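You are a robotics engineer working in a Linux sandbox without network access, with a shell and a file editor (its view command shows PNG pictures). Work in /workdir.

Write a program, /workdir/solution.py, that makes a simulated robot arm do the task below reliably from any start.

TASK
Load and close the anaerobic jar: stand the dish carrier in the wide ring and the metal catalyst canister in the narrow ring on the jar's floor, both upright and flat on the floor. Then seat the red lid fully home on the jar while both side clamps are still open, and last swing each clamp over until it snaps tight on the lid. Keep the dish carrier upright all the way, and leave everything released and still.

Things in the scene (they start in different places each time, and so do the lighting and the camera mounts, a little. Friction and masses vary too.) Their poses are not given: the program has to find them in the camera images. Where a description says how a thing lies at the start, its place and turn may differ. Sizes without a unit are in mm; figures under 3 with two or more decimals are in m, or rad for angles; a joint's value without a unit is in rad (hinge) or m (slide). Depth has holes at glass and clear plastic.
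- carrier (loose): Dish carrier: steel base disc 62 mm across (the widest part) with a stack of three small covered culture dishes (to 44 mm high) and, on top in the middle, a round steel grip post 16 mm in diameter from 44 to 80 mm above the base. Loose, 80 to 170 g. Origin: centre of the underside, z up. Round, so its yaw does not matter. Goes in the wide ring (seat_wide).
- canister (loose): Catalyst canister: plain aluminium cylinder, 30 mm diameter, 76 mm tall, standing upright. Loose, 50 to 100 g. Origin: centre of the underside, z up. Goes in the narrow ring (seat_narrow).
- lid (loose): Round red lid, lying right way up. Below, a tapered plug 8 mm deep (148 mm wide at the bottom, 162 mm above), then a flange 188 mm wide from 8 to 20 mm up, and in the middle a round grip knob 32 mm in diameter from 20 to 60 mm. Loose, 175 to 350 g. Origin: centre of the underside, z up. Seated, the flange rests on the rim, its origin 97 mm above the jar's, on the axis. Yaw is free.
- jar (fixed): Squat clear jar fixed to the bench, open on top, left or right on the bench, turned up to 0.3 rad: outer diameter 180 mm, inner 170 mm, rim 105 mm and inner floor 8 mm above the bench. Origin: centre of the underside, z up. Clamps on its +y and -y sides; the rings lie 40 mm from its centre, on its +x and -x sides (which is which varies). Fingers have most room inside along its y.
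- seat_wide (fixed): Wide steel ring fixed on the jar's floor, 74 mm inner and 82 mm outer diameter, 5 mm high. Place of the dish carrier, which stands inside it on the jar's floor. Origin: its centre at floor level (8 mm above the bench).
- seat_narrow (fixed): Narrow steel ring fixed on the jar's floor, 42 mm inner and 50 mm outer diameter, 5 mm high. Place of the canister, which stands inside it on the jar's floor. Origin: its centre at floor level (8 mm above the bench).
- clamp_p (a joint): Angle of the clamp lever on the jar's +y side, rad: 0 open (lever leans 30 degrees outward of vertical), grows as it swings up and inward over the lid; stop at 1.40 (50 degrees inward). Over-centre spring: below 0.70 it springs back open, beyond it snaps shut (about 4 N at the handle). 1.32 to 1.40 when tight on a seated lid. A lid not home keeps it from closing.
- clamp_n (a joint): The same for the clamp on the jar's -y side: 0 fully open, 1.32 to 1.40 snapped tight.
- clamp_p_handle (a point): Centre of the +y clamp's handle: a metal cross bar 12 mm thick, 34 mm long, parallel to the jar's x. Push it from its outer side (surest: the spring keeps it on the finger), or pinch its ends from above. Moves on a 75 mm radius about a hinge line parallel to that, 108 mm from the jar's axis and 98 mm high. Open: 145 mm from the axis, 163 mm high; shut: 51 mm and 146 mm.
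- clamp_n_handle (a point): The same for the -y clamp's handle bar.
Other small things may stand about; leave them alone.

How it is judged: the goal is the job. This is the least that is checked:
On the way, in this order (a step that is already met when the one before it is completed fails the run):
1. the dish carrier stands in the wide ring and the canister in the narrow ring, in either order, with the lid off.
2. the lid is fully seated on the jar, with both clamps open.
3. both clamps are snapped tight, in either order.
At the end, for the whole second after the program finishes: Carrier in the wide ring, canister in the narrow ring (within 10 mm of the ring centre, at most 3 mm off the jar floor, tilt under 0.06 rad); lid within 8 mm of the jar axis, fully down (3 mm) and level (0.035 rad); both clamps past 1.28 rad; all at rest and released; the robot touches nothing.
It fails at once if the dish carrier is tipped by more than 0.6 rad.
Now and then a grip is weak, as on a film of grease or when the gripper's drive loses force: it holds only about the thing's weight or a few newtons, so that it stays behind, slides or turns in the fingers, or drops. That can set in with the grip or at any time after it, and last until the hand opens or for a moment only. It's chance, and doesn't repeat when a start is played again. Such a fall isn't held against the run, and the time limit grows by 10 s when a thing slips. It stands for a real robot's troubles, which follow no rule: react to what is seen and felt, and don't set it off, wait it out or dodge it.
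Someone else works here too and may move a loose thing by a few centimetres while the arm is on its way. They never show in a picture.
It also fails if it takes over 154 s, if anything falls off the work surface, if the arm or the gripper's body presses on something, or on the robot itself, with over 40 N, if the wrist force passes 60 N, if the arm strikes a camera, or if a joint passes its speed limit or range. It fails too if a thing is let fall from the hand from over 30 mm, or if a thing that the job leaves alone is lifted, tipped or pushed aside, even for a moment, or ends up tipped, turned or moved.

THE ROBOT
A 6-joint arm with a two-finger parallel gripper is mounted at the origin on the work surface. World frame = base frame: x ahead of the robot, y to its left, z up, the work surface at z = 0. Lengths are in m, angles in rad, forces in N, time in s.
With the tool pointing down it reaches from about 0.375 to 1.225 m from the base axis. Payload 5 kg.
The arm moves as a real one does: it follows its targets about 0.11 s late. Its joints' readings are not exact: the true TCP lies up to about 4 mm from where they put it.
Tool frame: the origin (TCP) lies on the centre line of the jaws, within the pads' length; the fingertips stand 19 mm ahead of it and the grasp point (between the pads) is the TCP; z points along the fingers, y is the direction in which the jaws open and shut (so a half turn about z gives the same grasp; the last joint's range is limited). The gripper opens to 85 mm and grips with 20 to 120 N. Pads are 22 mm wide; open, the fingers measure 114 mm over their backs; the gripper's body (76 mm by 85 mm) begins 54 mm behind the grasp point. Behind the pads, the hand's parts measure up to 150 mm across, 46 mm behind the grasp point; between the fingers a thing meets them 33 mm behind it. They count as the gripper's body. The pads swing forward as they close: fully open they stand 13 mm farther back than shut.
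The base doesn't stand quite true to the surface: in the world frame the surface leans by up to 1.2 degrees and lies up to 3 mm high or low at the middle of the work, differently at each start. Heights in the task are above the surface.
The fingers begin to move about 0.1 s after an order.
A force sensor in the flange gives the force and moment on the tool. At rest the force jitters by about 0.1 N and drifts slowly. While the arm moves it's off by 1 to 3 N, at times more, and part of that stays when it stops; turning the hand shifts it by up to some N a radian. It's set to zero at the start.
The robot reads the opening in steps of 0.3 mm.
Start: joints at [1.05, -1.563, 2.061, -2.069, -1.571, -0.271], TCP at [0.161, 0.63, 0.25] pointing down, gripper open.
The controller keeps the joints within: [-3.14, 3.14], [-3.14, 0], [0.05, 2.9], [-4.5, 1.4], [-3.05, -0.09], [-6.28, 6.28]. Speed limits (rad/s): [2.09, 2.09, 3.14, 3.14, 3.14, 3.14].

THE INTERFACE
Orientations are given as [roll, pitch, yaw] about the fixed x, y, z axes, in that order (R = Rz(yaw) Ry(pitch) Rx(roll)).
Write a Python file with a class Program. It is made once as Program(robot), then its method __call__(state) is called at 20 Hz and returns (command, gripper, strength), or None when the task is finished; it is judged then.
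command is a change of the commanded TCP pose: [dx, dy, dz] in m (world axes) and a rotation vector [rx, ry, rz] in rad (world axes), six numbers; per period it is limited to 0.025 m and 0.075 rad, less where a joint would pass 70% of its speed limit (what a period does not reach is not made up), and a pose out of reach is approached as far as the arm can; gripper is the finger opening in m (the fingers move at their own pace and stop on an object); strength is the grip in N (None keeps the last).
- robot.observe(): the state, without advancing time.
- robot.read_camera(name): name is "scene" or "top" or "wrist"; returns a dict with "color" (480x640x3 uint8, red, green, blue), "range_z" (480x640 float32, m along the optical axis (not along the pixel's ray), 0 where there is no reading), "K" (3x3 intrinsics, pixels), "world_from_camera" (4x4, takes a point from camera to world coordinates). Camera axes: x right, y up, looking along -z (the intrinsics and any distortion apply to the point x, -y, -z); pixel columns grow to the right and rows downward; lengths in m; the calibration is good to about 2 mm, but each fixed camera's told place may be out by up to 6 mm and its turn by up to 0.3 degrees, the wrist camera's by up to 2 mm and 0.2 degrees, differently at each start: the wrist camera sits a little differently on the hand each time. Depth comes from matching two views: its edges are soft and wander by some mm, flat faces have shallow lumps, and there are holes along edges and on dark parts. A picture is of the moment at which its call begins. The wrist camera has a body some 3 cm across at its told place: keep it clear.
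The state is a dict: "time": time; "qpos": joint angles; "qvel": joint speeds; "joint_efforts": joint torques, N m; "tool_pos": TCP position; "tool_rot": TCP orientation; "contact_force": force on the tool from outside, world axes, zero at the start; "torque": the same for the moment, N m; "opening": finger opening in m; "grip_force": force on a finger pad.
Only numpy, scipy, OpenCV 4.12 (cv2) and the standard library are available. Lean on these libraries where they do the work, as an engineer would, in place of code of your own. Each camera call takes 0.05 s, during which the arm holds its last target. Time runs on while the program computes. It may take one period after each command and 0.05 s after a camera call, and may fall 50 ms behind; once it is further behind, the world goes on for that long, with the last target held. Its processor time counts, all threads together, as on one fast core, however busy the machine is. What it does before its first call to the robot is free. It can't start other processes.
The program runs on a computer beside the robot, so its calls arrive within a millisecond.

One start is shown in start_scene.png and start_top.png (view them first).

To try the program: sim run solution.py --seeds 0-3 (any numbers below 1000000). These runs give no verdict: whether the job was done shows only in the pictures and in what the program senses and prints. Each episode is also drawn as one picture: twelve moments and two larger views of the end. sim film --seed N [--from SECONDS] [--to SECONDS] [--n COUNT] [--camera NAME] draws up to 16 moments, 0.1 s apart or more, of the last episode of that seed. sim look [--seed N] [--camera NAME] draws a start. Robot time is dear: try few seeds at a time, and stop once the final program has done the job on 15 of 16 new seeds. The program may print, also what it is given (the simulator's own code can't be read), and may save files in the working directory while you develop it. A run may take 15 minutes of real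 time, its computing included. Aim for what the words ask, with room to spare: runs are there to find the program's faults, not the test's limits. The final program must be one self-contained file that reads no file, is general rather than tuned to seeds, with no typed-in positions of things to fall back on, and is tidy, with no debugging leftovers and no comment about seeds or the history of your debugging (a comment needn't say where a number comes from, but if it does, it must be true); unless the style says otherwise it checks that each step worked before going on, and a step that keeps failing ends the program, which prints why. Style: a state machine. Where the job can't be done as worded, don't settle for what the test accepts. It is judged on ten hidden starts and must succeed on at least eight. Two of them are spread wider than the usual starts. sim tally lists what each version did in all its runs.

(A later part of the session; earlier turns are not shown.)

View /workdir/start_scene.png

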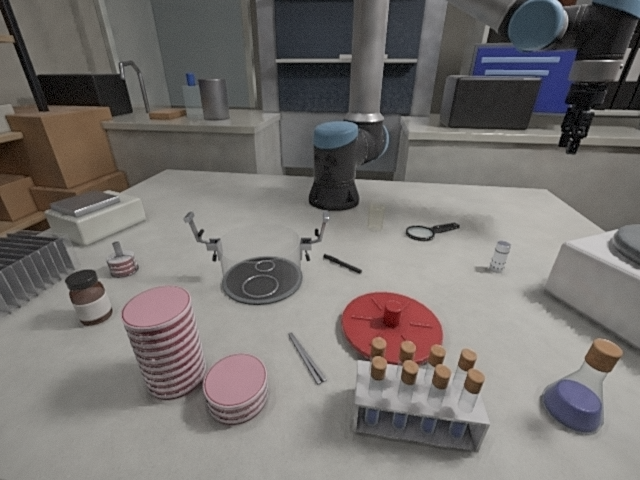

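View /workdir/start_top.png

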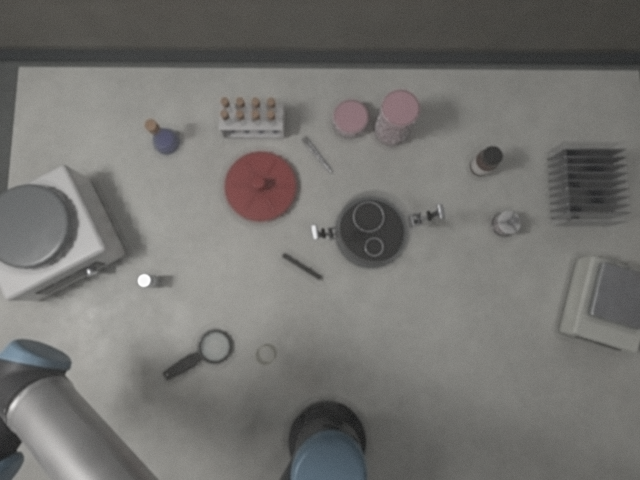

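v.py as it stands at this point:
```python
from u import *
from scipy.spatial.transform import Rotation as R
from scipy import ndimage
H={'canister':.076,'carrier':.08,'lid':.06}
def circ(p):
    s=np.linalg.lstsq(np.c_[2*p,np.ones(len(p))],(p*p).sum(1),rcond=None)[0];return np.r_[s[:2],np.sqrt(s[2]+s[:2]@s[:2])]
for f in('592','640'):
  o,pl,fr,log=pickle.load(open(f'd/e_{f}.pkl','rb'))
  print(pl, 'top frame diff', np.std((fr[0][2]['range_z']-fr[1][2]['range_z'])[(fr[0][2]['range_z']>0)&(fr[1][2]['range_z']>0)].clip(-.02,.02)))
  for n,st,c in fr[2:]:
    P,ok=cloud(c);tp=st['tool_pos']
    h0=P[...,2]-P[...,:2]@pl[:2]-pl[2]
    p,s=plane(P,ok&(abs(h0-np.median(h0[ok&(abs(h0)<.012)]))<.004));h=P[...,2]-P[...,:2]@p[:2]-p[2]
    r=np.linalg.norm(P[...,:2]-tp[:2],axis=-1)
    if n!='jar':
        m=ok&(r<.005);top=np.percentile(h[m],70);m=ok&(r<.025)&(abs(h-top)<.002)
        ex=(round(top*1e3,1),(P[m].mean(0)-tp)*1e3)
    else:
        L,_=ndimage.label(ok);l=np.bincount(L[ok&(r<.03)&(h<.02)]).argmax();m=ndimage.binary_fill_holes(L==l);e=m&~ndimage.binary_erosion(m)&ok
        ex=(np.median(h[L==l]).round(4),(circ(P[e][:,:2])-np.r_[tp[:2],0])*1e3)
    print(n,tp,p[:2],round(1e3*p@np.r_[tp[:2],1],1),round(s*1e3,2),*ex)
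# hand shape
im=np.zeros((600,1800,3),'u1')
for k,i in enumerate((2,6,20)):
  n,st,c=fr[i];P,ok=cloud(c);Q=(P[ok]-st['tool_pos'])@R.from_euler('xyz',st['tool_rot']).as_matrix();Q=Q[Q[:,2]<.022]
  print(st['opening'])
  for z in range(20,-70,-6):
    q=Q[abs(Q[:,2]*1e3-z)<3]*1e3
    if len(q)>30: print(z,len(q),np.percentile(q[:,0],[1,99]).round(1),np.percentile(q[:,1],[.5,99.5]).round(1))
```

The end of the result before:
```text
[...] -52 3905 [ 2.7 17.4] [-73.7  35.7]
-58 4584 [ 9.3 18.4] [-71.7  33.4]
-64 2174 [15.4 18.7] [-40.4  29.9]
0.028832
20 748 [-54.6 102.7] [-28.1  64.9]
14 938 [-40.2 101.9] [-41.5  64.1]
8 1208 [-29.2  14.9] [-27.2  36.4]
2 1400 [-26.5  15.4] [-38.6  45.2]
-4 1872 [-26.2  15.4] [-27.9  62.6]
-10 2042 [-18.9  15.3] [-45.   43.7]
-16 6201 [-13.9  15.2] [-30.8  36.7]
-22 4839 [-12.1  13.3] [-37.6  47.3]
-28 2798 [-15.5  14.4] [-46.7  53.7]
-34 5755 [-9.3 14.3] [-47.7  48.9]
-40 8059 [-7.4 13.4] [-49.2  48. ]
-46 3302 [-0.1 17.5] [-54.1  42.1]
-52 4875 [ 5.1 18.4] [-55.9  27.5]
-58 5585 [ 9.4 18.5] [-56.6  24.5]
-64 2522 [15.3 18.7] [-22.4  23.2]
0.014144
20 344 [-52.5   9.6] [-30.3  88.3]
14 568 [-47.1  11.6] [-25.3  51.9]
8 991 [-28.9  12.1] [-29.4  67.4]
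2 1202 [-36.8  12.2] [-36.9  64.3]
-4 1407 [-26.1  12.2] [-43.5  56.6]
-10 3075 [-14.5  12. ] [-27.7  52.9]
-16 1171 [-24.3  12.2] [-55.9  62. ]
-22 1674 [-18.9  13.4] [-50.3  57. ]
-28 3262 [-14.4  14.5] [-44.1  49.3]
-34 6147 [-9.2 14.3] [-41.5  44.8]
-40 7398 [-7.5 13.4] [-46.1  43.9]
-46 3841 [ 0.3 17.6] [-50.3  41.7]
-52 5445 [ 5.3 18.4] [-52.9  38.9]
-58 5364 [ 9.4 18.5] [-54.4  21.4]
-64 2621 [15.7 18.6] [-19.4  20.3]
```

```bash
cd /workdir; cat > p1.py <<'E'
"""Load an anaerobic jar, seat its lid and snap both clamps shut.

The fixed cameras give rough places. The wrist camera measures the jar, each
thing before and after it is gripped, and the result of each step. Program is a
state machine: a state is a generator that yields arm commands and returns the
next state. Units are m, rad, N and s.
"""
from dataclasses import dataclass
from collections import Counter

import cv2
import numpy as np
from scipy import ndimage
from scipy.optimize import least_squares
from scipy.spatial import cKDTree
from scipy.spatial.transform import Rotation

cv2.setNumThreads(1)

PERIOD = 0.05
X, Y, Z = np.eye(3)

# Hand
FULL_OPEN = 0.085
FINGERTIP = 0.019
GRIP_FORCE = 60.0

# Jar and clamps
JAR_FLOOR = 0.008
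JAR_RIM = 0.105
JAR_WALL = 0.0875
RING_OFFSET = 0.040
WIDE_RING, NARROW_RING = 0.039, 0.023
LID_SEAT = 0.097
HINGE_RADIUS, HINGE_HEIGHT = 0.108, 0.098
LEVER = 0.075
LEVER_LEAN = np.radians(30)
CLAMP_TIGHT = 1.31

# Heights above the bench
TRAVEL_HEIGHT = 0.215   # of the empty hand's TCP
CARRY_HEIGHT = 0.120    # of a carried thing's underside

MIN_SCORE = 0.6
MAX_TRIES = 4


# ---------------------------------------------------------------- geometry

def unit(v):
    return v / np.linalg.norm(v)


def angle_between(a, b):
    return float(np.arccos(np.clip(a @ b, -1, 1)))


def turn_onto(a, b):
    """The shortest rotation that takes direction a to direction b."""
    normal = np.cross(a, b)
    return Rotation.from_rotvec(normal / max(np.linalg.norm(normal), 1e-9) * angle_between(a, b))


def frame(z_axis, x_hint):
    """The orientation with the given z axis whose x axis is nearest to x_hint."""
    y_axis = unit(np.cross(z_axis, x_hint))
    return Rotation.from_matrix(np.column_stack([np.cross(y_axis, z_axis), y_axis, z_axis]))


def circle(count):
    """Unit vectors spread evenly round the xy plane."""
    angles = np.linspace(0, 2 * np.pi, count, endpoint=False)
    return np.column_stack([np.cos(angles), np.sin(angles), np.zeros(count)])


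def thin(points, cell):
    """Keep one point in each cube of the given size."""
    keys = np.floor(points / cell).astype(np.int64) @ [1 << 40, 1 << 20, 1]
    return points[np.unique(keys, return_index=True)[1]]


@dataclass
class Pose:
    """Pose of a round thing: the centre of its underside and its axis."""
    origin: np.ndarray
    axis: np.ndarray

    def along(self, distance):
        return self.origin + distance * self.axis

    def cylindrical(self, points):
        """Each point's distance from the axis and height along it."""
        offset = points - self.origin
        height = offset @ self.axis
        return np.linalg.norm(offset - height[..., None] * self.axis, axis=-1), height


class Shape:
    """A loose thing: a stack of cylinders (radius, top), gripped by the uppermost."""

    def __init__(self, name, tiers, grip_height):
        self.name, self.grip_height = name, grip_height
        self.radius, self.height = tiers[0][0], tiers[-1][1]
        self.grip_width = 2 * tiers[-1][0]
        outline, bottom = [], 0.0
        for radius, top in tiers:
            outline += [(radius, bottom), (radius, top)]
            bottom = top
        outline = np.array([(0, 0)] + outline + [(0, bottom)])
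        self.corners, self.edges = outline[:-1], np.diff(outline, axis=0)

    def distance(self, pose, points):
        """Each point's distance from the surface."""
        offset = np.column_stack(pose.cylindrical(points))[:, None] - self.corners
        share = np.clip((offset * self.edges).sum(-1) / (self.edges ** 2).sum(-1), 0, 1)
        return np.linalg.norm(offset - share[..., None] * self.edges, axis=-1).min(1)

    def encloses(self, pose, points, margin):
        radius, height = pose.cylindrical(points)
        return (radius < self.radius + margin) & (height > -margin) & (height < self.height + margin)

    def surface(self, pose):
        """Sample points of the surface, and their normals scaled by area."""
        spokes = turn_onto(Z, pose.axis).apply(circle(24))
        points, normals = [], []
        for corner, edge in zip(self.corners, self.edges):
            for share in (0.15, 0.4, 0.6, 0.85):
                radius, height = corner + share * edge
                points.append(pose.along(height) + radius * spokes)
                normals.append(radius * (edge[1] * spokes - edge[0] * pose.axis))
        return np.vstack(points), np.vstack(normals)


CANISTER = Shape("canister", [(0.015, 0.076)], grip_height=0.062)
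CARRIER = Shape("carrier", [(0.030, 0.044), (0.008, 0.080)], grip_height=0.068)
LID = Shape("lid", [(0.094, 0.020), (0.016, 0.060)], grip_height=0.044)
THINGS = (CANISTER, CARRIER, LID)


@dataclass
class Jar:
    """The jar's frame; wide_side is the sign of the wide ring's x."""
    origin: np.ndarray
    rot: Rotation
    wide_side: float

    @property
    def up(self):
        return self.rot.apply(Z)

    @property
    def hand_rot(self):
        """The hand pointing down with its jaws along the jar's y."""
        return frame(-self.up, self.rot.apply(X))

    def world(self, local):
        return self.origin + self.rot.apply(local)

    def local(self, world):
        return self.rot.inv().apply(world - self.origin)

    def at_height(self, point, height):
        return point + (height - self.local(point)[2]) * self.up

    def seat(self, shape):
        x = RING_OFFSET * self.wide_side
        local = {CARRIER: [x, 0, JAR_FLOOR], CANISTER: [-x, 0, JAR_FLOOR], LID: [0, 0, LID_SEAT]}
        return Pose(self.world(local[shape]), self.up)

    def is_home(self, shape, pose):
        off_centre, height = self.seat(shape).cylindrical(pose.origin)
        max_tilt = 0.02 if shape is LID else 0.06
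        return off_centre < 0.0075 and abs(height) < 0.0025 and angle_between(pose.axis, self.up) < max_tilt

    def lever_point(self, side, angle, reach=LEVER):
        lean = angle - LEVER_LEAN
        return self.world([0, side * (HINGE_RADIUS - reach * np.sin(lean)),
                           HINGE_HEIGHT + reach * np.cos(lean)])

    def outline(self):
        """Points on the clear wall and on the open clamps, which depth shows poorly."""
        wall = [self.world(radius * circle(100) + height * Z)
                for radius in (0.085, 0.090) for height in np.linspace(0.015, JAR_RIM, 7)]
        section = self.rot.apply([[x, y, z] for x in np.linspace(-0.017, 0.017, 5)
                                  for y in (-0.008, 0.008) for z in (-0.008, 0.008)])
        clamps = [self.lever_point(side, 0, reach) + section
                  for side in (1, -1) for reach in np.linspace(-0.03, LEVER, 12)]
        return np.vstack(wall + clamps)


def hand_clearance(obstacles, pos, rot, opening):
    """Least gap between the obstacles and the hand as it advances along its z to a pose."""
    boxes = np.array([  # centre x, y; half size x, y; front z
        [0, 0, 0.012, opening / 2 + 0.015, FINGERTIP],    # pads
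        [0, 0, 0.015, opening / 2 + 0.034, -0.016],       # knuckles
        [0, 0, 0.020, 0.075, -0.046],                     # linkage
        [0, 0, 0.038, 0.043, -0.054],                     # body
        [0.060, -0.023, 0.036, 0.020, -0.104],            # camera
        [0, 0, 0.060, 0.060, -0.140]])                    # wrist
    local = rot.inv().apply(obstacles - pos)[:, None]
    gaps = np.dstack([abs(local[..., :2] - boxes[:, :2]) - boxes[:, 2:4], local[..., 2] - boxes[:, 4]])
    outside = np.linalg.norm(np.maximum(gaps, 0), axis=-1)
    return (outside + np.minimum(gaps.max(-1), 0)).min(initial=1.0)


# -------------------------------------------------------------- perception

class View:
    """One camera picture as world points, with their heights above the bench seen in it."""

    def __init__(self, picture, state):
        self.color, self.depth, self.K = picture["color"], picture["range_z"], picture["K"]
        transform = picture["world_from_camera"]
        self.axes, self.eye = transform[:3, :3] * [1, -1, -1], transform[:3, 3]
        rows, cols = np.indices(self.depth.shape, dtype=np.float32)
        scaled = np.dstack([cols * self.depth, rows * self.depth, self.depth])
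        self.points = cv2.transform(scaled, np.column_stack([self.axes @ np.linalg.inv(self.K), self.eye]))
        self.holes = self.depth <= 0
        self.hand = self._hand_mask(state)
        self.valid = ~(self.holes | self.hand | self._edge_mask())
        self.bench, self.up = self._fit_bench()
        self.height = self.points @ self.up.astype(np.float32) - np.float32(self.bench @ self.up)

    def _hand_mask(self, state):
        to_tool = Rotation.from_euler("xyz", state["tool_rot"]).inv().as_matrix()
        x, y, z = cv2.split(cv2.transform(self.points, np.column_stack([to_tool, -to_tool @ state["tool_pos"]])))
        fingers = (abs(y) > state["opening"] / 2 - 0.002) & (abs(y) < state["opening"] / 2 + 0.02)
        fingers &= (abs(x) < 0.016) & (z < FINGERTIP + 0.002)
        linkage = (abs(x) < 0.05) & (abs(y) < 0.09) & (z < -0.010) & ((abs(y) > 0.02) | (z < -0.022))
        mask = (fingers | linkage) & ~self.holes
        return cv2.dilate(mask.astype(np.uint8), np.ones((9, 9), np.uint8)) > 0

    def _edge_mask(self):
        """Pixels smeared between a near and a far surface."""
        kernel = np.ones((3, 3), np.uint8)
        jump = cv2.dilate(self.depth, kernel) - cv2.erode(np.where(self.holes, np.float32(9), self.depth), kernel)
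        return jump > 12 * self.depth / self.K[0, 0]

    def _fit_bench(self):
        points = self.points[::5, ::5][self.valid[::5, ::5]].astype(float)
        points = points[(abs(points[:, 2]) < 0.03) & (np.linalg.norm(points, axis=1) < 1.1)]
        if len(points) < 100:
            return np.zeros(3), Z
        design = np.column_stack([points[:, :2], np.ones(len(points))])
        triples = np.random.default_rng(0).integers(len(points), size=(60, 3))
        trials = np.linalg.pinv(design[triples]) @ points[triples, 2:]
        tolerance = 0.005 * self.eye[2]
        plane = max(trials[..., 0], key=lambda p: np.sum(abs(design @ p - points[:, 2]) < tolerance))
        for _ in range(3):
            close = abs(design @ plane - points[:, 2]) < tolerance
            plane = np.linalg.lstsq(design[close], points[close, 2], rcond=None)[0]
        return plane[2] * Z, unit(np.array([-plane[0], -plane[1], 1]))

    def at_height(self, point, height):
        return point + (height - (point - self.bench) @ self.up) * self.up

    def project(self, points):
        """Pixel indices of world points, their depths, and which are in the picture."""
        scaled = (points - self.eye) @ self.axes @ self.K.T
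        pixels = np.rint(scaled[:, 1::-1] / scaled[:, 2:]).astype(int)
        clipped = np.clip(pixels, 0, np.array(self.depth.shape) - 1)
        return tuple(clipped.T), scaled[:, 2], (pixels == clipped).all(1)

    def plan(self, image, centre, half_size, cell):
        """Resample an image on the level square round centre; also return its cell-to-world matrix."""
        x_axis, y_axis = frame(self.up, X).apply([X, Y])
        to_world = np.column_stack([cell * x_axis, cell * y_axis, centre - half_size * (x_axis + y_axis)])
        homography = self.K @ self.axes.T @ (to_world - np.outer(self.eye, Z))
        size = (round(2 * half_size / cell) + 1,) * 2
        flags = cv2.INTER_LINEAR | cv2.WARP_INVERSE_MAP
        return cv2.warpPerspective(image.astype(np.float32), homography, size, flags=flags), to_world

    def blobs(self, mask):
        """The points of each connected part of a mask."""
        labels, _ = ndimage.label(mask & self.valid)
        parts = (self.points[box][labels[box] == index]
                 for index, box in enumerate(ndimage.find_objects(labels), 1))
        return [part.astype(float) for part in parts if len(part) >= 8]

    def obstacles(self):
        mask = self.valid & (self.height > 0.014) & (self.height < 0.23)
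        mask = cv2.morphologyEx(mask.astype(np.uint8), cv2.MORPH_OPEN, np.ones((3, 3), np.uint8)) > 0
        return thin(self.points[mask].astype(float), 0.005)


def find_ring(images, to_world, radius, width):
    """Centre of the ring that stands out most in some plan images, and how well it matches."""
    cell = np.linalg.norm(to_world[:, 0])
    half = int((radius + 2 * width) / cell)
    across = (np.hypot(*np.mgrid[-half:half + 1, -half:half + 1]) * cell - radius) / (width / 2)
    ridge = (1 - across ** 2) * np.exp(-across ** 2 / 2)
    ridge = (ridge / ridge[ridge > 0].sum()).astype(np.float32)
    response = cv2.filter2D(np.mean(images, axis=0), -1, ridge)
    _, best, _, (col, row) = cv2.minMaxLoc(response)
    return to_world @ [col, row, 1], best


def spot_jar(view):
    """Rough place of the jar, from the ring of depth holes that its clear rim leaves."""
    axis = view.axes[:, 2]
    middle = view.at_height(view.eye - axis * view.eye[2] / axis[2], JAR_RIM)
    holes, to_world = view.plan(view.holes, middle, 0.6, 0.003)
    centre, match = find_ring([holes], to_world, JAR_WALL - 0.003, 0.016)
    return view.at_height(centre, 0) if match > 0.25 else None


def measure_jar(view, rough):
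    """The jar's frame, from its two rings: they are both brighter and higher than its floor."""
    middle = view.at_height(rough, JAR_FLOOR + 0.004)
    grey, to_world = view.plan(cv2.cvtColor(view.color, cv2.COLOR_RGB2GRAY), middle, 0.11, 0.0005)
    relief, _ = view.plan(np.where(view.holes, 0, view.height - JAR_FLOOR), middle, 0.11, 0.0005)
    kernel = np.ones((19, 19), np.uint8)
    images = [np.clip(cv2.morphologyEx(cv2.medianBlur(image, 3), cv2.MORPH_TOPHAT, kernel), 0, 1)
              for image in (grey / 50, relief / 0.004)]
    wide, wide_match = find_ring(images, to_world, WIDE_RING, 0.005)
    narrow, narrow_match = find_ring(images, to_world, NARROW_RING, 0.005)
    if min(wide_match, narrow_match) < 0.15 or abs(np.linalg.norm(wide - narrow) - 2 * RING_OFFSET) > 0.003:
        return None
    side = np.sign(wide[0] - narrow[0])
    return Jar(view.at_height((wide + narrow) / 2, 0), frame(view.up, side * (wide - narrow)), side)


def fit_pose(view, shape, guess):
    """Fit a shape to the depth points round a guess; return its pose and a score from 0 to 1."""
    (rows, cols), _, _ = view.project(shape.surface(guess)[0])
    box = np.s_[max(rows.min() - 30, 0):rows.max() + 30, max(cols.min() - 30, 0):cols.max() + 30]
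    points = view.points[box][view.valid[box] & (view.height[box] > 0.015)]
    points = points[::len(points) // 6000 + 1].astype(float)
    points = points[shape.encloses(guess, points, 0.02)]
    points = points[::len(points) // 700 + 1]
    across = turn_onto(Z, guess.axis).apply([X, Y])

    def moved(change):
        axis = unit(guess.axis + change[3:] @ across / 0.05)
        return Pose(guess.along(shape.height) + change[:3] - shape.height * axis, axis)

    tolerance = 0.002 + 0.004 * np.linalg.norm(guess.origin - view.eye)
    change = np.zeros(5)
    for gate in (0.015, 1.5 * tolerance):
        near = points[shape.distance(moved(change), points) < gate]
        if len(near) < 25:
            return guess, 0.0
        change = least_squares(lambda c: shape.distance(moved(c), near), change, x_scale=0.005,
                               loss="soft_l1", f_scale=tolerance / 3, ftol=1e-3, max_nfev=15).x
    pose = moved(change)

    distances = shape.distance(pose, points)
    explained = np.sum(distances < tolerance) / max(np.sum(distances < 0.018), 1)
    samples, normals = shape.surface(pose)
    pixels, depth, inside = view.project(samples)
    weight = np.maximum(normals @ unit(view.eye - pose.origin), 0)
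    beyond = view.depth[pixels] - depth
    visible = inside & ~view.holes[pixels] & ~view.hand[pixels] & (beyond > -0.03)
    confirmed = weight[visible & (abs(beyond) < 2 * tolerance)].sum()
    return pose, explained * confirmed / max(weight[visible].sum(), 0.4 * weight.sum())


def lid_guesses(view):
    """A pose for each large red patch: its plane, and the circle round it."""
    red, green, blue = cv2.split(view.color.astype(np.float32))
    for points in view.blobs((red > 1.5 * np.maximum(green, blue)) & (red > 30) & (view.height < 0.3)):
        points = thin(points, 0.003)
        if not 0.1 < np.ptp(points, axis=0).max() < 0.22:
            continue
        flat = points
        for gate in (0.012, 0.006, 0.006):
            mean = flat.mean(0)
            normal = np.linalg.eigh(np.cov(flat.T))[1][:, 0]
            off_plane = abs((points - mean) @ normal)
            flat = points[off_plane <= max(gate, np.median(off_plane))]
        normal = normal * np.sign(normal @ (view.eye - mean))
        across = turn_onto(Z, normal).apply([X, Y])
        centre, _ = cv2.minEnclosingCircle((1000 * (flat - mean) @ across.T).astype(np.float32))
        yield Pose(mean + np.array(centre) / 1000 @ across - 0.020 * normal, normal)


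def standing_guesses(view, shape):
    """A pose for each small patch at about the height of the shape's top."""
    for points in view.blobs((view.height > shape.height - 0.015) & (view.height < shape.height + 0.022)):
        if 0.008 < np.ptp(points[:, :2], axis=0).max() < shape.grip_width + 0.025:
            top = points[points[:, 2] > np.percentile(points[:, 2], 80) - 0.004].mean(0)
            yield Pose(top - shape.height * view.up, view.up)


def fallen_guesses(view):
    """A pose for each low patch as long as the canister."""
    for points in view.blobs((view.height > 0.019) & (view.height < 0.06)):
        axis = np.linalg.eigh(np.cov(points.T))[1][:, 2]
        along = (points - points.mean(0)) @ axis
        if 0.055 < np.ptp(along) < 0.095:
            middle = points.mean(0) + (along.min() + along.max()) / 2 * axis - 0.012 * view.up
            yield Pose(middle - CANISTER.height / 2 * axis, axis)


def find(view, shape, near=None, within=np.inf):
    """The best-fitting pose of a shape in a view, or None."""
    guesses = list(lid_guesses(view) if shape is LID else standing_guesses(view, shape))
    if shape is CANISTER:
        guesses += fallen_guesses(view)
    fits = [fit_pose(view, shape, guess) for guess in guesses
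            if near is None or np.linalg.norm((guess.origin - near)[:2]) < within]
    pose, score = max(fits, key=lambda fit: fit[1], default=(None, 0))
    return pose if score > MIN_SCORE else None


def clamp_angle(view, jar, side):
    """A clamp's angle, from the upper face of its handle, or None if that is not seen."""
    x, y, z = jar.local(view.points[view.valid & (view.height > 0.13)]).T
    inward, upward = HINGE_RADIUS - side * y, z - HINGE_HEIGHT
    handle = (abs(x) < 0.014) & (abs(np.hypot(inward, upward) - LEVER) < 0.004)
    if handle.sum() < 20:
        return None
    lean = np.median(np.arctan2(inward[handle], upward[handle]))
    return LEVER_LEAN + lean + np.sign(lean) * 0.006 / LEVER
E
cat > t1.py <<'E'
import pickle,time
from p1 import *
import p1
np.set_printoptions(precision=4,suppress=True,linewidth=160)
fr0=p1.find_ring
def fr_(*a):
    r=fr0(*a);print('   ring',r);return r
p1.find_ring=fr_
def scores(v,s):
    t=time.process_time()
    g=list(lid_guesses(v) if s is LID else standing_guesses(v,s))+(list(fallen_guesses(v)) if s is CANISTER else [])
    f=sorted([fit_pose(v,s,x) for x in g],key=lambda f:-f[1])
    print('  ',s.name,len(g),np.array([x[1] for x in f[:3]]).round(2),f and (f[0][0].origin,round(angle_between(f[0][0].axis,v.up),3)),round(time.process_time()-t,2))
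for i in range(8):
    d=pickle.load(open(f'd/s{i}.pkl','rb'))
    for cam in ('top','scene')[:1+(i<3)]:
        t=time.process_time();v=View(d[cam],d['st']);print(i,cam,time.process_time()-t)
        if cam=='top':spot_jar(v)
        for s in THINGS: scores(v,s)
for f in('592','640'):
  o,pl,fr,log=pickle.load(open(f'd/e_{f}.pkl','rb'))
  for n,st,c in fr[2:]:
    v=View(c,st);tp=st['tool_pos']
    if n=='jar':
        j=measure_jar(v,tp);print('jar',j and ((j.origin-tp)*1e3,j.rot.as_euler('xyz'),clamp_angle(v,j,1)));continue
    s={x.name:x for x in THINGS}[n];t=time.process_time()
    if st['opening']>.05: p=find(v,s,tp,.1)
    else: p=Pose(tp-Z*s.grip_height,Z)
    if p is None: print(n,'NONE');continue
    p,sc=fit_pose(v,s,p);print(n,round(st['opening'],3),((p.along(s.height)-tp)*1e3).round(1),p.axis-v.up,round(sc,2),round(time.process_time()-t,3))
E
OMP_NUM_THREADS=1 python3 t1.py; python3 -c "import scipy,numpy;print(scipy.__version__,numpy.__version__)"
```

```text
0 top 0.03303595599999998
   ring (array([0.5132, 0.1654, 0.1096]), 0.7617396116256714)
   canister 28 [0.93 0.89 0.77] (array([ 0.5285, -0.3261, -0.0046]), 0.074) 0.32
   carrier 11 [0.88 0.49 0.36] (array([0.4839, 0.3527, 0.0056]), 0.041) 0.13
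   lid 1 [0.99] (array([ 0.6887, -0.0284,  0.0018]), 0.003) 0.02
0 scene 0.02051643599999997
   canister 11 [0.92 0.74 0.56] (array([ 0.5215, -0.3309,  0.0032]), 0.047) 0.11
   carrier 3 [0.87 0.28 0.18] (array([0.4751, 0.35  , 0.0129]), 0.005) 0.03
   lid 1 [0.98] (array([ 0.6782, -0.0321,  0.0069]), 0.002) 0.02
1 top 0.014645462000000053
   ring (array([ 0.5835, -0.0554,  0.0991]), 0.7591241002082825)
   canister 30 [0.89 0.87 0.86] (array([ 0.4666,  0.3919, -0.0018]), 0.042) 0.35
   carrier 10 [0.83 0.56 0.41] (array([ 0.4819, -0.2946, -0.0049]), 0.025) 0.1
   lid 1 [0.98] (array([ 0.5105,  0.2642, -0.0032]), 0.016) 0.02
1 scene 0.00714115500000001
   canister 15 [0.94 0.74 0.62] (array([ 0.4699,  0.3839, -0.003 ]), 0.016) 0.11
   carrier 6 [0.26 0.22 0.17] (array([0.7483, 0.366 , 0.0452]), 0.031) 0.07
   lid 1 [0.97] (array([ 0.5117,  0.2496, -0.0045]), 0.004) 0.02
2 top 0.008563165999999844
   ring (array([0.5544, 0.1828, 0.1105]), 0.7572692632675171)
   canister 32 [0.95 0.93 0.91] (array([0.8031, 0.1363, 0.0559]), 1.563) 0.35
   carrier 8 [0.85 0.6  0.53] (array([ 0.5122, -0.4099, -0.0043]), 0.046) 0.1
   lid 1 [0.99] (array([ 0.6046, -0.0542,  0.0028]), 0.009) 0.02
2 scene 0.007268854999999963
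   canister 14 [0.93 0.77 0.52] (array([0.5716, 0.429 , 0.0037]), 0.024) 0.11
   carrier 5 [0.84 0.4  0.26] (array([ 0.5004, -0.4082, -0.0136]), 0.01) 0.05
   lid 1 [0.97] (array([ 0.595 , -0.0518, -0.0057]), 0.003) 0.02
3 top 0.009729826999999691
   ring (array([ 0.5205, -0.0911,  0.1084]), 0.7802971601486206)
   canister 34 [0.91 0.88 0.87] (array([ 0.6722, -0.3825,  0.0292]), 0.13) 0.35
   carrier 16 [0.88 0.54 0.34] (array([0.5096, 0.3559, 0.0035]), 0.033) 0.22
   lid 1 [0.98] (array([0.6039, 0.1527, 0.0052]), 0.006) 0.02
4 top 0.01283743000000026
   ring (array([0.555 , 0.0685, 0.1055]), 0.7838757634162903)
   canister 30 [0.92 0.89 0.87] (array([ 0.6973, -0.3662,  0.0252]), 0.155) 0.33
   carrier 5 [0.84 0.32 0.24] (array([ 0.598 ,  0.3909, -0.0021]), 0.021) 0.05
   lid 1 [0.98] (array([ 0.566 , -0.2219,  0.0014]), 0.006) 0.02
5 top 0.008561585999999899
   ring (array([ 0.4561, -0.1029,  0.0987]), 0.7658122181892395)
   canister 34 [0.95 0.94 0.93] (array([ 0.7106, -0.389 ,  0.0134]), 0.111) 0.38
   carrier 16 [0.88 0.55 0.4 ] (array([ 0.4163, -0.316 , -0.0095]), 0.059) 0.19
   lid 1 [0.98] (array([ 0.4881,  0.2457, -0.0002]), 0.005) 0.02
6 top 0.016782092999999776
   ring (array([0.6293, 0.1231, 0.1044]), 0.7445218563079834)
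   canister 34 [0.96 0.92 0.9 ] (array([ 0.7089, -0.3618, -0.0153]), 0.534) 0.36
   carrier 12 [0.89 0.56 0.48] (array([ 0.414 , -0.4642,  0.0016]), 0.021) 0.15
   lid 1 [0.98] (array([ 0.5003, -0.056 ,  0.0016]), 0.012) 0.02
7 top 0.008438636000000166
   ring (array([ 0.5167, -0.1116,  0.1045]), 0.7935885190963745)
   canister 23 [0.92 0.9  0.88] (array([ 0.744 , -0.3907,  0.0237]), 0.143) 0.24
   carrier 9 [0.92 0.34 0.28] (array([0.4142, 0.373 , 0.0049]), 0.031) 0.09
   lid 1 [0.97] (array([0.6562, 0.0789, 0.0043]), 0.005) 0.02
canister 0.085 [  -1.8   -6.5 -132.5] [-0.0135 -0.0025  0.0002] 0.92 0.026
canister 0.085 [ -1.   -6.4 -37.5] [-0.0024 -0.0044  0.0001] 0.98 0.026
canister 0.085 [-0.6 -6.5 17.6] [-0.0029 -0.0034  0.0001] 0.97 0.025
canister 0.029 [-2.6  0.6 17.3] [-0.0078  0.0015  0.0002] 0.99 0.014
canister 0.029 [-2.6  0.6 17.4] [-0.0054  0.0006  0.0001] 0.98 0.015
   ring (array([ 0.5515, -0.0734,  0.0107]), 0.8328801989555359)
   ring (array([ 0.629 , -0.0524,  0.0091]), 0.8279130458831787)
jar (array([  -2.361 ,   -3.0654, -206.0568]), array([0.0102, 0.0204, 0.2648]), np.float64(-0.000402495154354629))
   ring (array([ 0.5518, -0.0737,  0.0107]), 0.8572132587432861)
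   ring (array([ 0.6293, -0.0527,  0.0091]), 0.8495229482650757)
jar (array([  -2.008 ,   -3.3207, -146.0549]), array([0.0103, 0.0203, 0.2648]), None)
   ring (array([ 0.5514, -0.0734,  0.0107]), 0.8350509405136108)
   ring (array([ 0.6289, -0.0524,  0.009 ]), 0.8319371342658997)
jar (array([  -2.4256,   -3.0634, -206.0733]), array([0.0103, 0.0207, 0.2648]), np.float64(0.0014683104133057095))
   ring (array([ 0.5533, -0.0759,  0.0106]), 0.8453696370124817)
   ring (array([ 0.6307, -0.0549,  0.0091]), 0.8344190716743469)
jar (array([  -0.5679,   -5.5473, -206.0825]), array([0.0099, 0.019 , 0.2648]), None)
lid 0.085 [   0.7   -4.1 -147.8] [ 0.0005  0.0001 -0.    ] 0.97 0.032
lid 0.085 [  2.1  -4.8 -37.8] [-0.0005  0.0015  0.    ] 0.96 0.036
lid 0.085 [ 2.9 -5.4 15.3] [-0.0024 -0.0007  0.0001] 0.93 0.035
lid 0.031 [ 1.1  1.4 15. ] [-0.003  -0.0131  0.    ] 0.92 0.019
lid 0.031 [ 1.   1.5 14.9] [ 0.0018  0.0036 -0.    ] 0.91 0.018
carrier 0.085 [   0.7   -3.3 -126.1] [-0.0007  0.0042  0.    ] 0.91 0.027
carrier 0.085 [  1.3  -4.2 -36.1] [ 0.0037  0.0044 -0.0001] 0.89 0.031
carrier 0.085 [ 1.5 -4.8 13.9] [ 0.0046  0.0028 -0.0001] 0.88 0.029
carrier 0.014 [ 0.1  1.5 13.9] [ 0.0165  0.006  -0.0004] 0.87 0.016
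carrier 0.014 [-0.1  1.2 13.8] [ 0.0075  0.0079 -0.0002] 0.92 0.019
canister 0.085 [  -1.     3.  -130.8] [-0.0052 -0.0058  0.0001] 0.9 0.022
canister 0.085 [ -0.2   3.5 -35.8] [-0.0085 -0.0017  0.0001] 0.96 0.023
canister 0.085 [ 0.4  3.7 19.2] [-0.0026  0.001   0.0001] 0.97 0.024
canister 0.029 [ 0.2 -0.8 19. ] [-0.0024 -0.0002  0.0001] 1.0 0.012
canister 0.029 [ 0.2 -0.8 18.9] [ 0.0003 -0.0014 -0.    ] 1.0 0.012
   ring (array([0.5955, 0.135 , 0.0145]), 0.854862630367279)
   ring (array([0.6759, 0.1285, 0.0127]), 0.8444643020629883)
jar (array([  -4.7303,    6.3961, -207.6001]), array([ 0.0062,  0.0221, -0.0804]), np.float64(0.0011179617994035579))
   ring (array([0.5962, 0.1345, 0.0146]), 0.8651707172393799)
   ring (array([0.6762, 0.1285, 0.0128]), 0.8697971105575562)
jar (array([  -4.2405,    6.1481, -147.5395]), array([ 0.0061,  0.0225, -0.0747]), None)
   ring (array([0.5959, 0.135 , 0.0145]), 0.8408500552177429)
   ring (array([0.6759, 0.1285, 0.0127]), 0.8494654297828674)
jar (array([  -4.4944,    6.3837, -207.6014]), array([ 0.0061,  0.0222, -0.0809]), np.float64(0.00021580379820730633))
   ring (array([0.5953, 0.1357, 0.0144]), 0.8746156096458435)
   ring (array([0.6753, 0.1297, 0.0128]), 0.8459935784339905)
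jar (array([  -5.1331,    7.3662, -207.6188]), array([ 0.0051,  0.0203, -0.0747]), None)
lid 0.085 [  -1.9  -21.8 -148.4] [ 0.0005  0.0008 -0.    ] 0.98 0.031
lid 0.085 [ -0.7 -23.1 -38.4] [ 0.0016  0.0016 -0.    ] 0.95 0.034
lid 0.085 [ -0.5 -23.3  14.4] [-0.0009 -0.0147 -0.0002] 0.93 0.035
lid 0.03 [ 0.8 -0.6 14.5] [-0.006   0.0033  0.0001] 0.93 0.017
lid 0.03 [ 0.6  0.2 14.4] [ 0.0017  0.002  -0.    ] 0.93 0.019
carrier 0.085 [   1.1    5.3 -131.1] [0.0001 0.0004 0.    ] 0.91 0.026
carrier 0.085 [  1.1   5.  -41.1] [ 0.0018 -0.0016 -0.    ] 0.9 0.028
carrier 0.085 [1.2 4.9 8.9] [ 0.0016 -0.0035 -0.0001] 0.9 0.026
carrier 0.014 [ 1.2 -0.4  8.9] [ 0.0169  0.0079 -0.0003] 0.86 0.017
carrier 0.014 [ 1.2 -0.7  8.8] [ 0.0095  0.0093 -0.0001] 0.88 0.019
1.16.1 2.3.5
```

```bash
cd /workdir; python3 - <<'E'
s=open('p1.py').read()
s=s.replace("visible = inside & ~view.holes[pixels] & ~view.hand[pixels] & (beyond > -0.03)","visible = inside & ~view.hand[pixels] & np.where(view.holes[pixels], shape is not CARRIER, beyond > -0.03)")
a=s.index("def find(view");b=s.index("def clamp_angle")
s=s[:a]+'''def find(view, shape, expected=None, within=np.inf, fallen=False):
    """The best-fitting pose of a shape in a view, near the expected one if given, or None."""
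    guesses = list(standing_guesses(view, shape))
    if shape is LID:
        guesses += lid_guesses(view)
    if shape is CANISTER and fallen:
        guesses += fallen_guesses(view)
    if expected:
        guesses = [guess for guess in guesses + [expected]
                   if np.linalg.norm((guess.origin - expected.origin)[:2]) < within]
    best, best_score = None, MIN_SCORE
    for guess in guesses:
        pose, score = fit_pose(view, shape, guess)
        if score > MIN_SCORE / 2:
            pose, score = fit_pose(view, shape, pose)
        lowest = ((shape.surface(pose)[0] - view.bench) @ view.up).min()
        if score > best_score and (shape is LID or -0.008 < lowest < 0.018):
            best, best_score = pose, score
    return best


'''+s[b:]
s=s.replace("red > 1.5 *","red > 1.35 *")
open('p1.py','w').write(s)
E
cat > t2.py <<'E'
import pickle,time
from p1 import *
np.set_printoptions(precision=3,suppress=True,linewidth=160)
for i in range(8):
    d=pickle.load(open(f'd/s{i}.pkl','rb'))
    v=View(d['top'],d['st']);s=CANISTER
    f=sorted([fit_pose(v,s,fit_pose(v,s,x)[0]) for x in list(standing_guesses(v,s))+list(fallen_guesses(v))],key=lambda f:-f[1])
    print(i,[find(v,s).origin for s in THINGS])
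    for p,sc in f[:5]: print('   ',round(sc,2),p.origin,round(angle_between(p.axis,v.up),2),round(((s.surface(p)[0] - v.bench) @ v.up).min(),3))
E
OMP_NUM_THREADS=1 python3 t2.py
```

```text
0 [array([ 0.528, -0.326, -0.005]), array([0.484, 0.353, 0.006]), array([ 0.689, -0.028,  0.002])]
    0.9 [ 0.528 -0.326 -0.005] 0.07 -0.004
    0.65 [ 0.401 -0.741  0.081] 1.52 0.073
    0.57 [0.799 0.233 0.057] 1.56 0.037
    0.56 [ 0.741 -0.403  0.024] 0.14 0.025
    0.55 [0.79  0.266 0.046] 1.34 0.028
1 [array([ 0.467,  0.392, -0.002]), array([ 0.482, -0.295, -0.005]), array([ 0.51 ,  0.264, -0.003])]
    0.88 [ 0.467  0.392 -0.002] 0.04 -0.0
    0.69 [ 0.257 -0.716  0.065] 1.15 0.056
    0.68 [ 0.292 -0.734  0.083] 1.53 0.072
    0.66 [ 0.389 -0.752  0.082] 1.52 0.073
    0.62 [ 0.294 -0.745  0.079] 1.42 0.069
2 [array([0.581, 0.424, 0.009]), array([ 0.512, -0.41 , -0.004]), array([ 0.605, -0.053,  0.003])]
    0.89 [0.581 0.424 0.009] 0.07 -0.001
    0.78 [ 0.422 -0.752  0.08 ] 1.57 0.074
    0.65 [ 0.267 -0.718  0.059] 1.15 0.056
    0.57 [0.802 0.172 0.057] 1.52 0.036
    0.52 [ 0.339 -0.719  0.015] 0.07 0.023
3 [array([ 0.535, -0.371,  0.002]), array([0.51 , 0.356, 0.004]), array([0.604, 0.153, 0.005])]
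    0.75 [ 0.535 -0.371  0.002] 0.02 -0.001
    0.63 [ 0.826 -0.045  0.042] 1.55 0.018
    0.61 [ 0.681 -0.377  0.03 ] 0.18 0.022
    0.58 [ 0.675 -0.379  0.03 ] 0.16 0.022
    0.58 [ 0.675 -0.379  0.03 ] 0.16 0.022
4 [array([ 0.466, -0.433,  0.003]), array([ 0.598,  0.391, -0.002]), array([ 0.566, -0.222,  0.001])]
    0.83 [ 0.466 -0.433  0.003] 0.09 -0.002
    0.61 [0.353 0.732 0.042] 0.98 0.03
    0.6 [ 0.695 -0.37   0.025] 0.16 0.023
    0.59 [ 0.697 -0.366  0.025] 0.17 0.023
    0.58 [ 0.255 -0.718  0.079] 1.21 0.059
5 [array([0.581, 0.385, 0.003]), array([ 0.416, -0.316, -0.009]), array([ 0.487,  0.246, -0.   ])]
    0.82 [0.581 0.385 0.003] 0.04 0.0
    0.81 [ 0.367 -0.744  0.068] 1.48 0.072
    0.64 [ 0.05   0.072 -0.006] 0.35 -0.007
    0.64 [ 0.046 -0.069  0.008] 0.44 0.008
    0.63 [ 0.366 -0.786  0.06 ] 1.33 0.065
6 [array([ 0.544,  0.307, -0.002]), array([ 0.414, -0.464,  0.002]), array([ 0.5  , -0.056,  0.002])]
    0.86 [ 0.544  0.307 -0.002] 0.08 -0.003
    0.78 [ 0.38  -0.752  0.09 ] 1.52 0.072
    0.72 [ 0.406 -0.776  0.084] 1.37 0.068
    0.61 [ 0.876 -0.054  0.032] 1.61 0.018
    0.6 [ 0.688 -0.375  0.024] 0.11 0.024
7 [array([ 0.427, -0.442, -0.008]), array([0.414, 0.373, 0.005]), array([0.655, 0.08 , 0.004])]
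    0.86 [ 0.427 -0.442 -0.008] 0.07 -0.002
    0.64 [ 0.744 -0.39   0.024] 0.17 0.024
    0.64 [ 0.744 -0.39   0.024] 0.17 0.024
    0.62 [ 0.047 -0.068  0.005] 0.4 0.006
    0.59 [ 0.431 -0.644  0.073] 1.44 0.069
```

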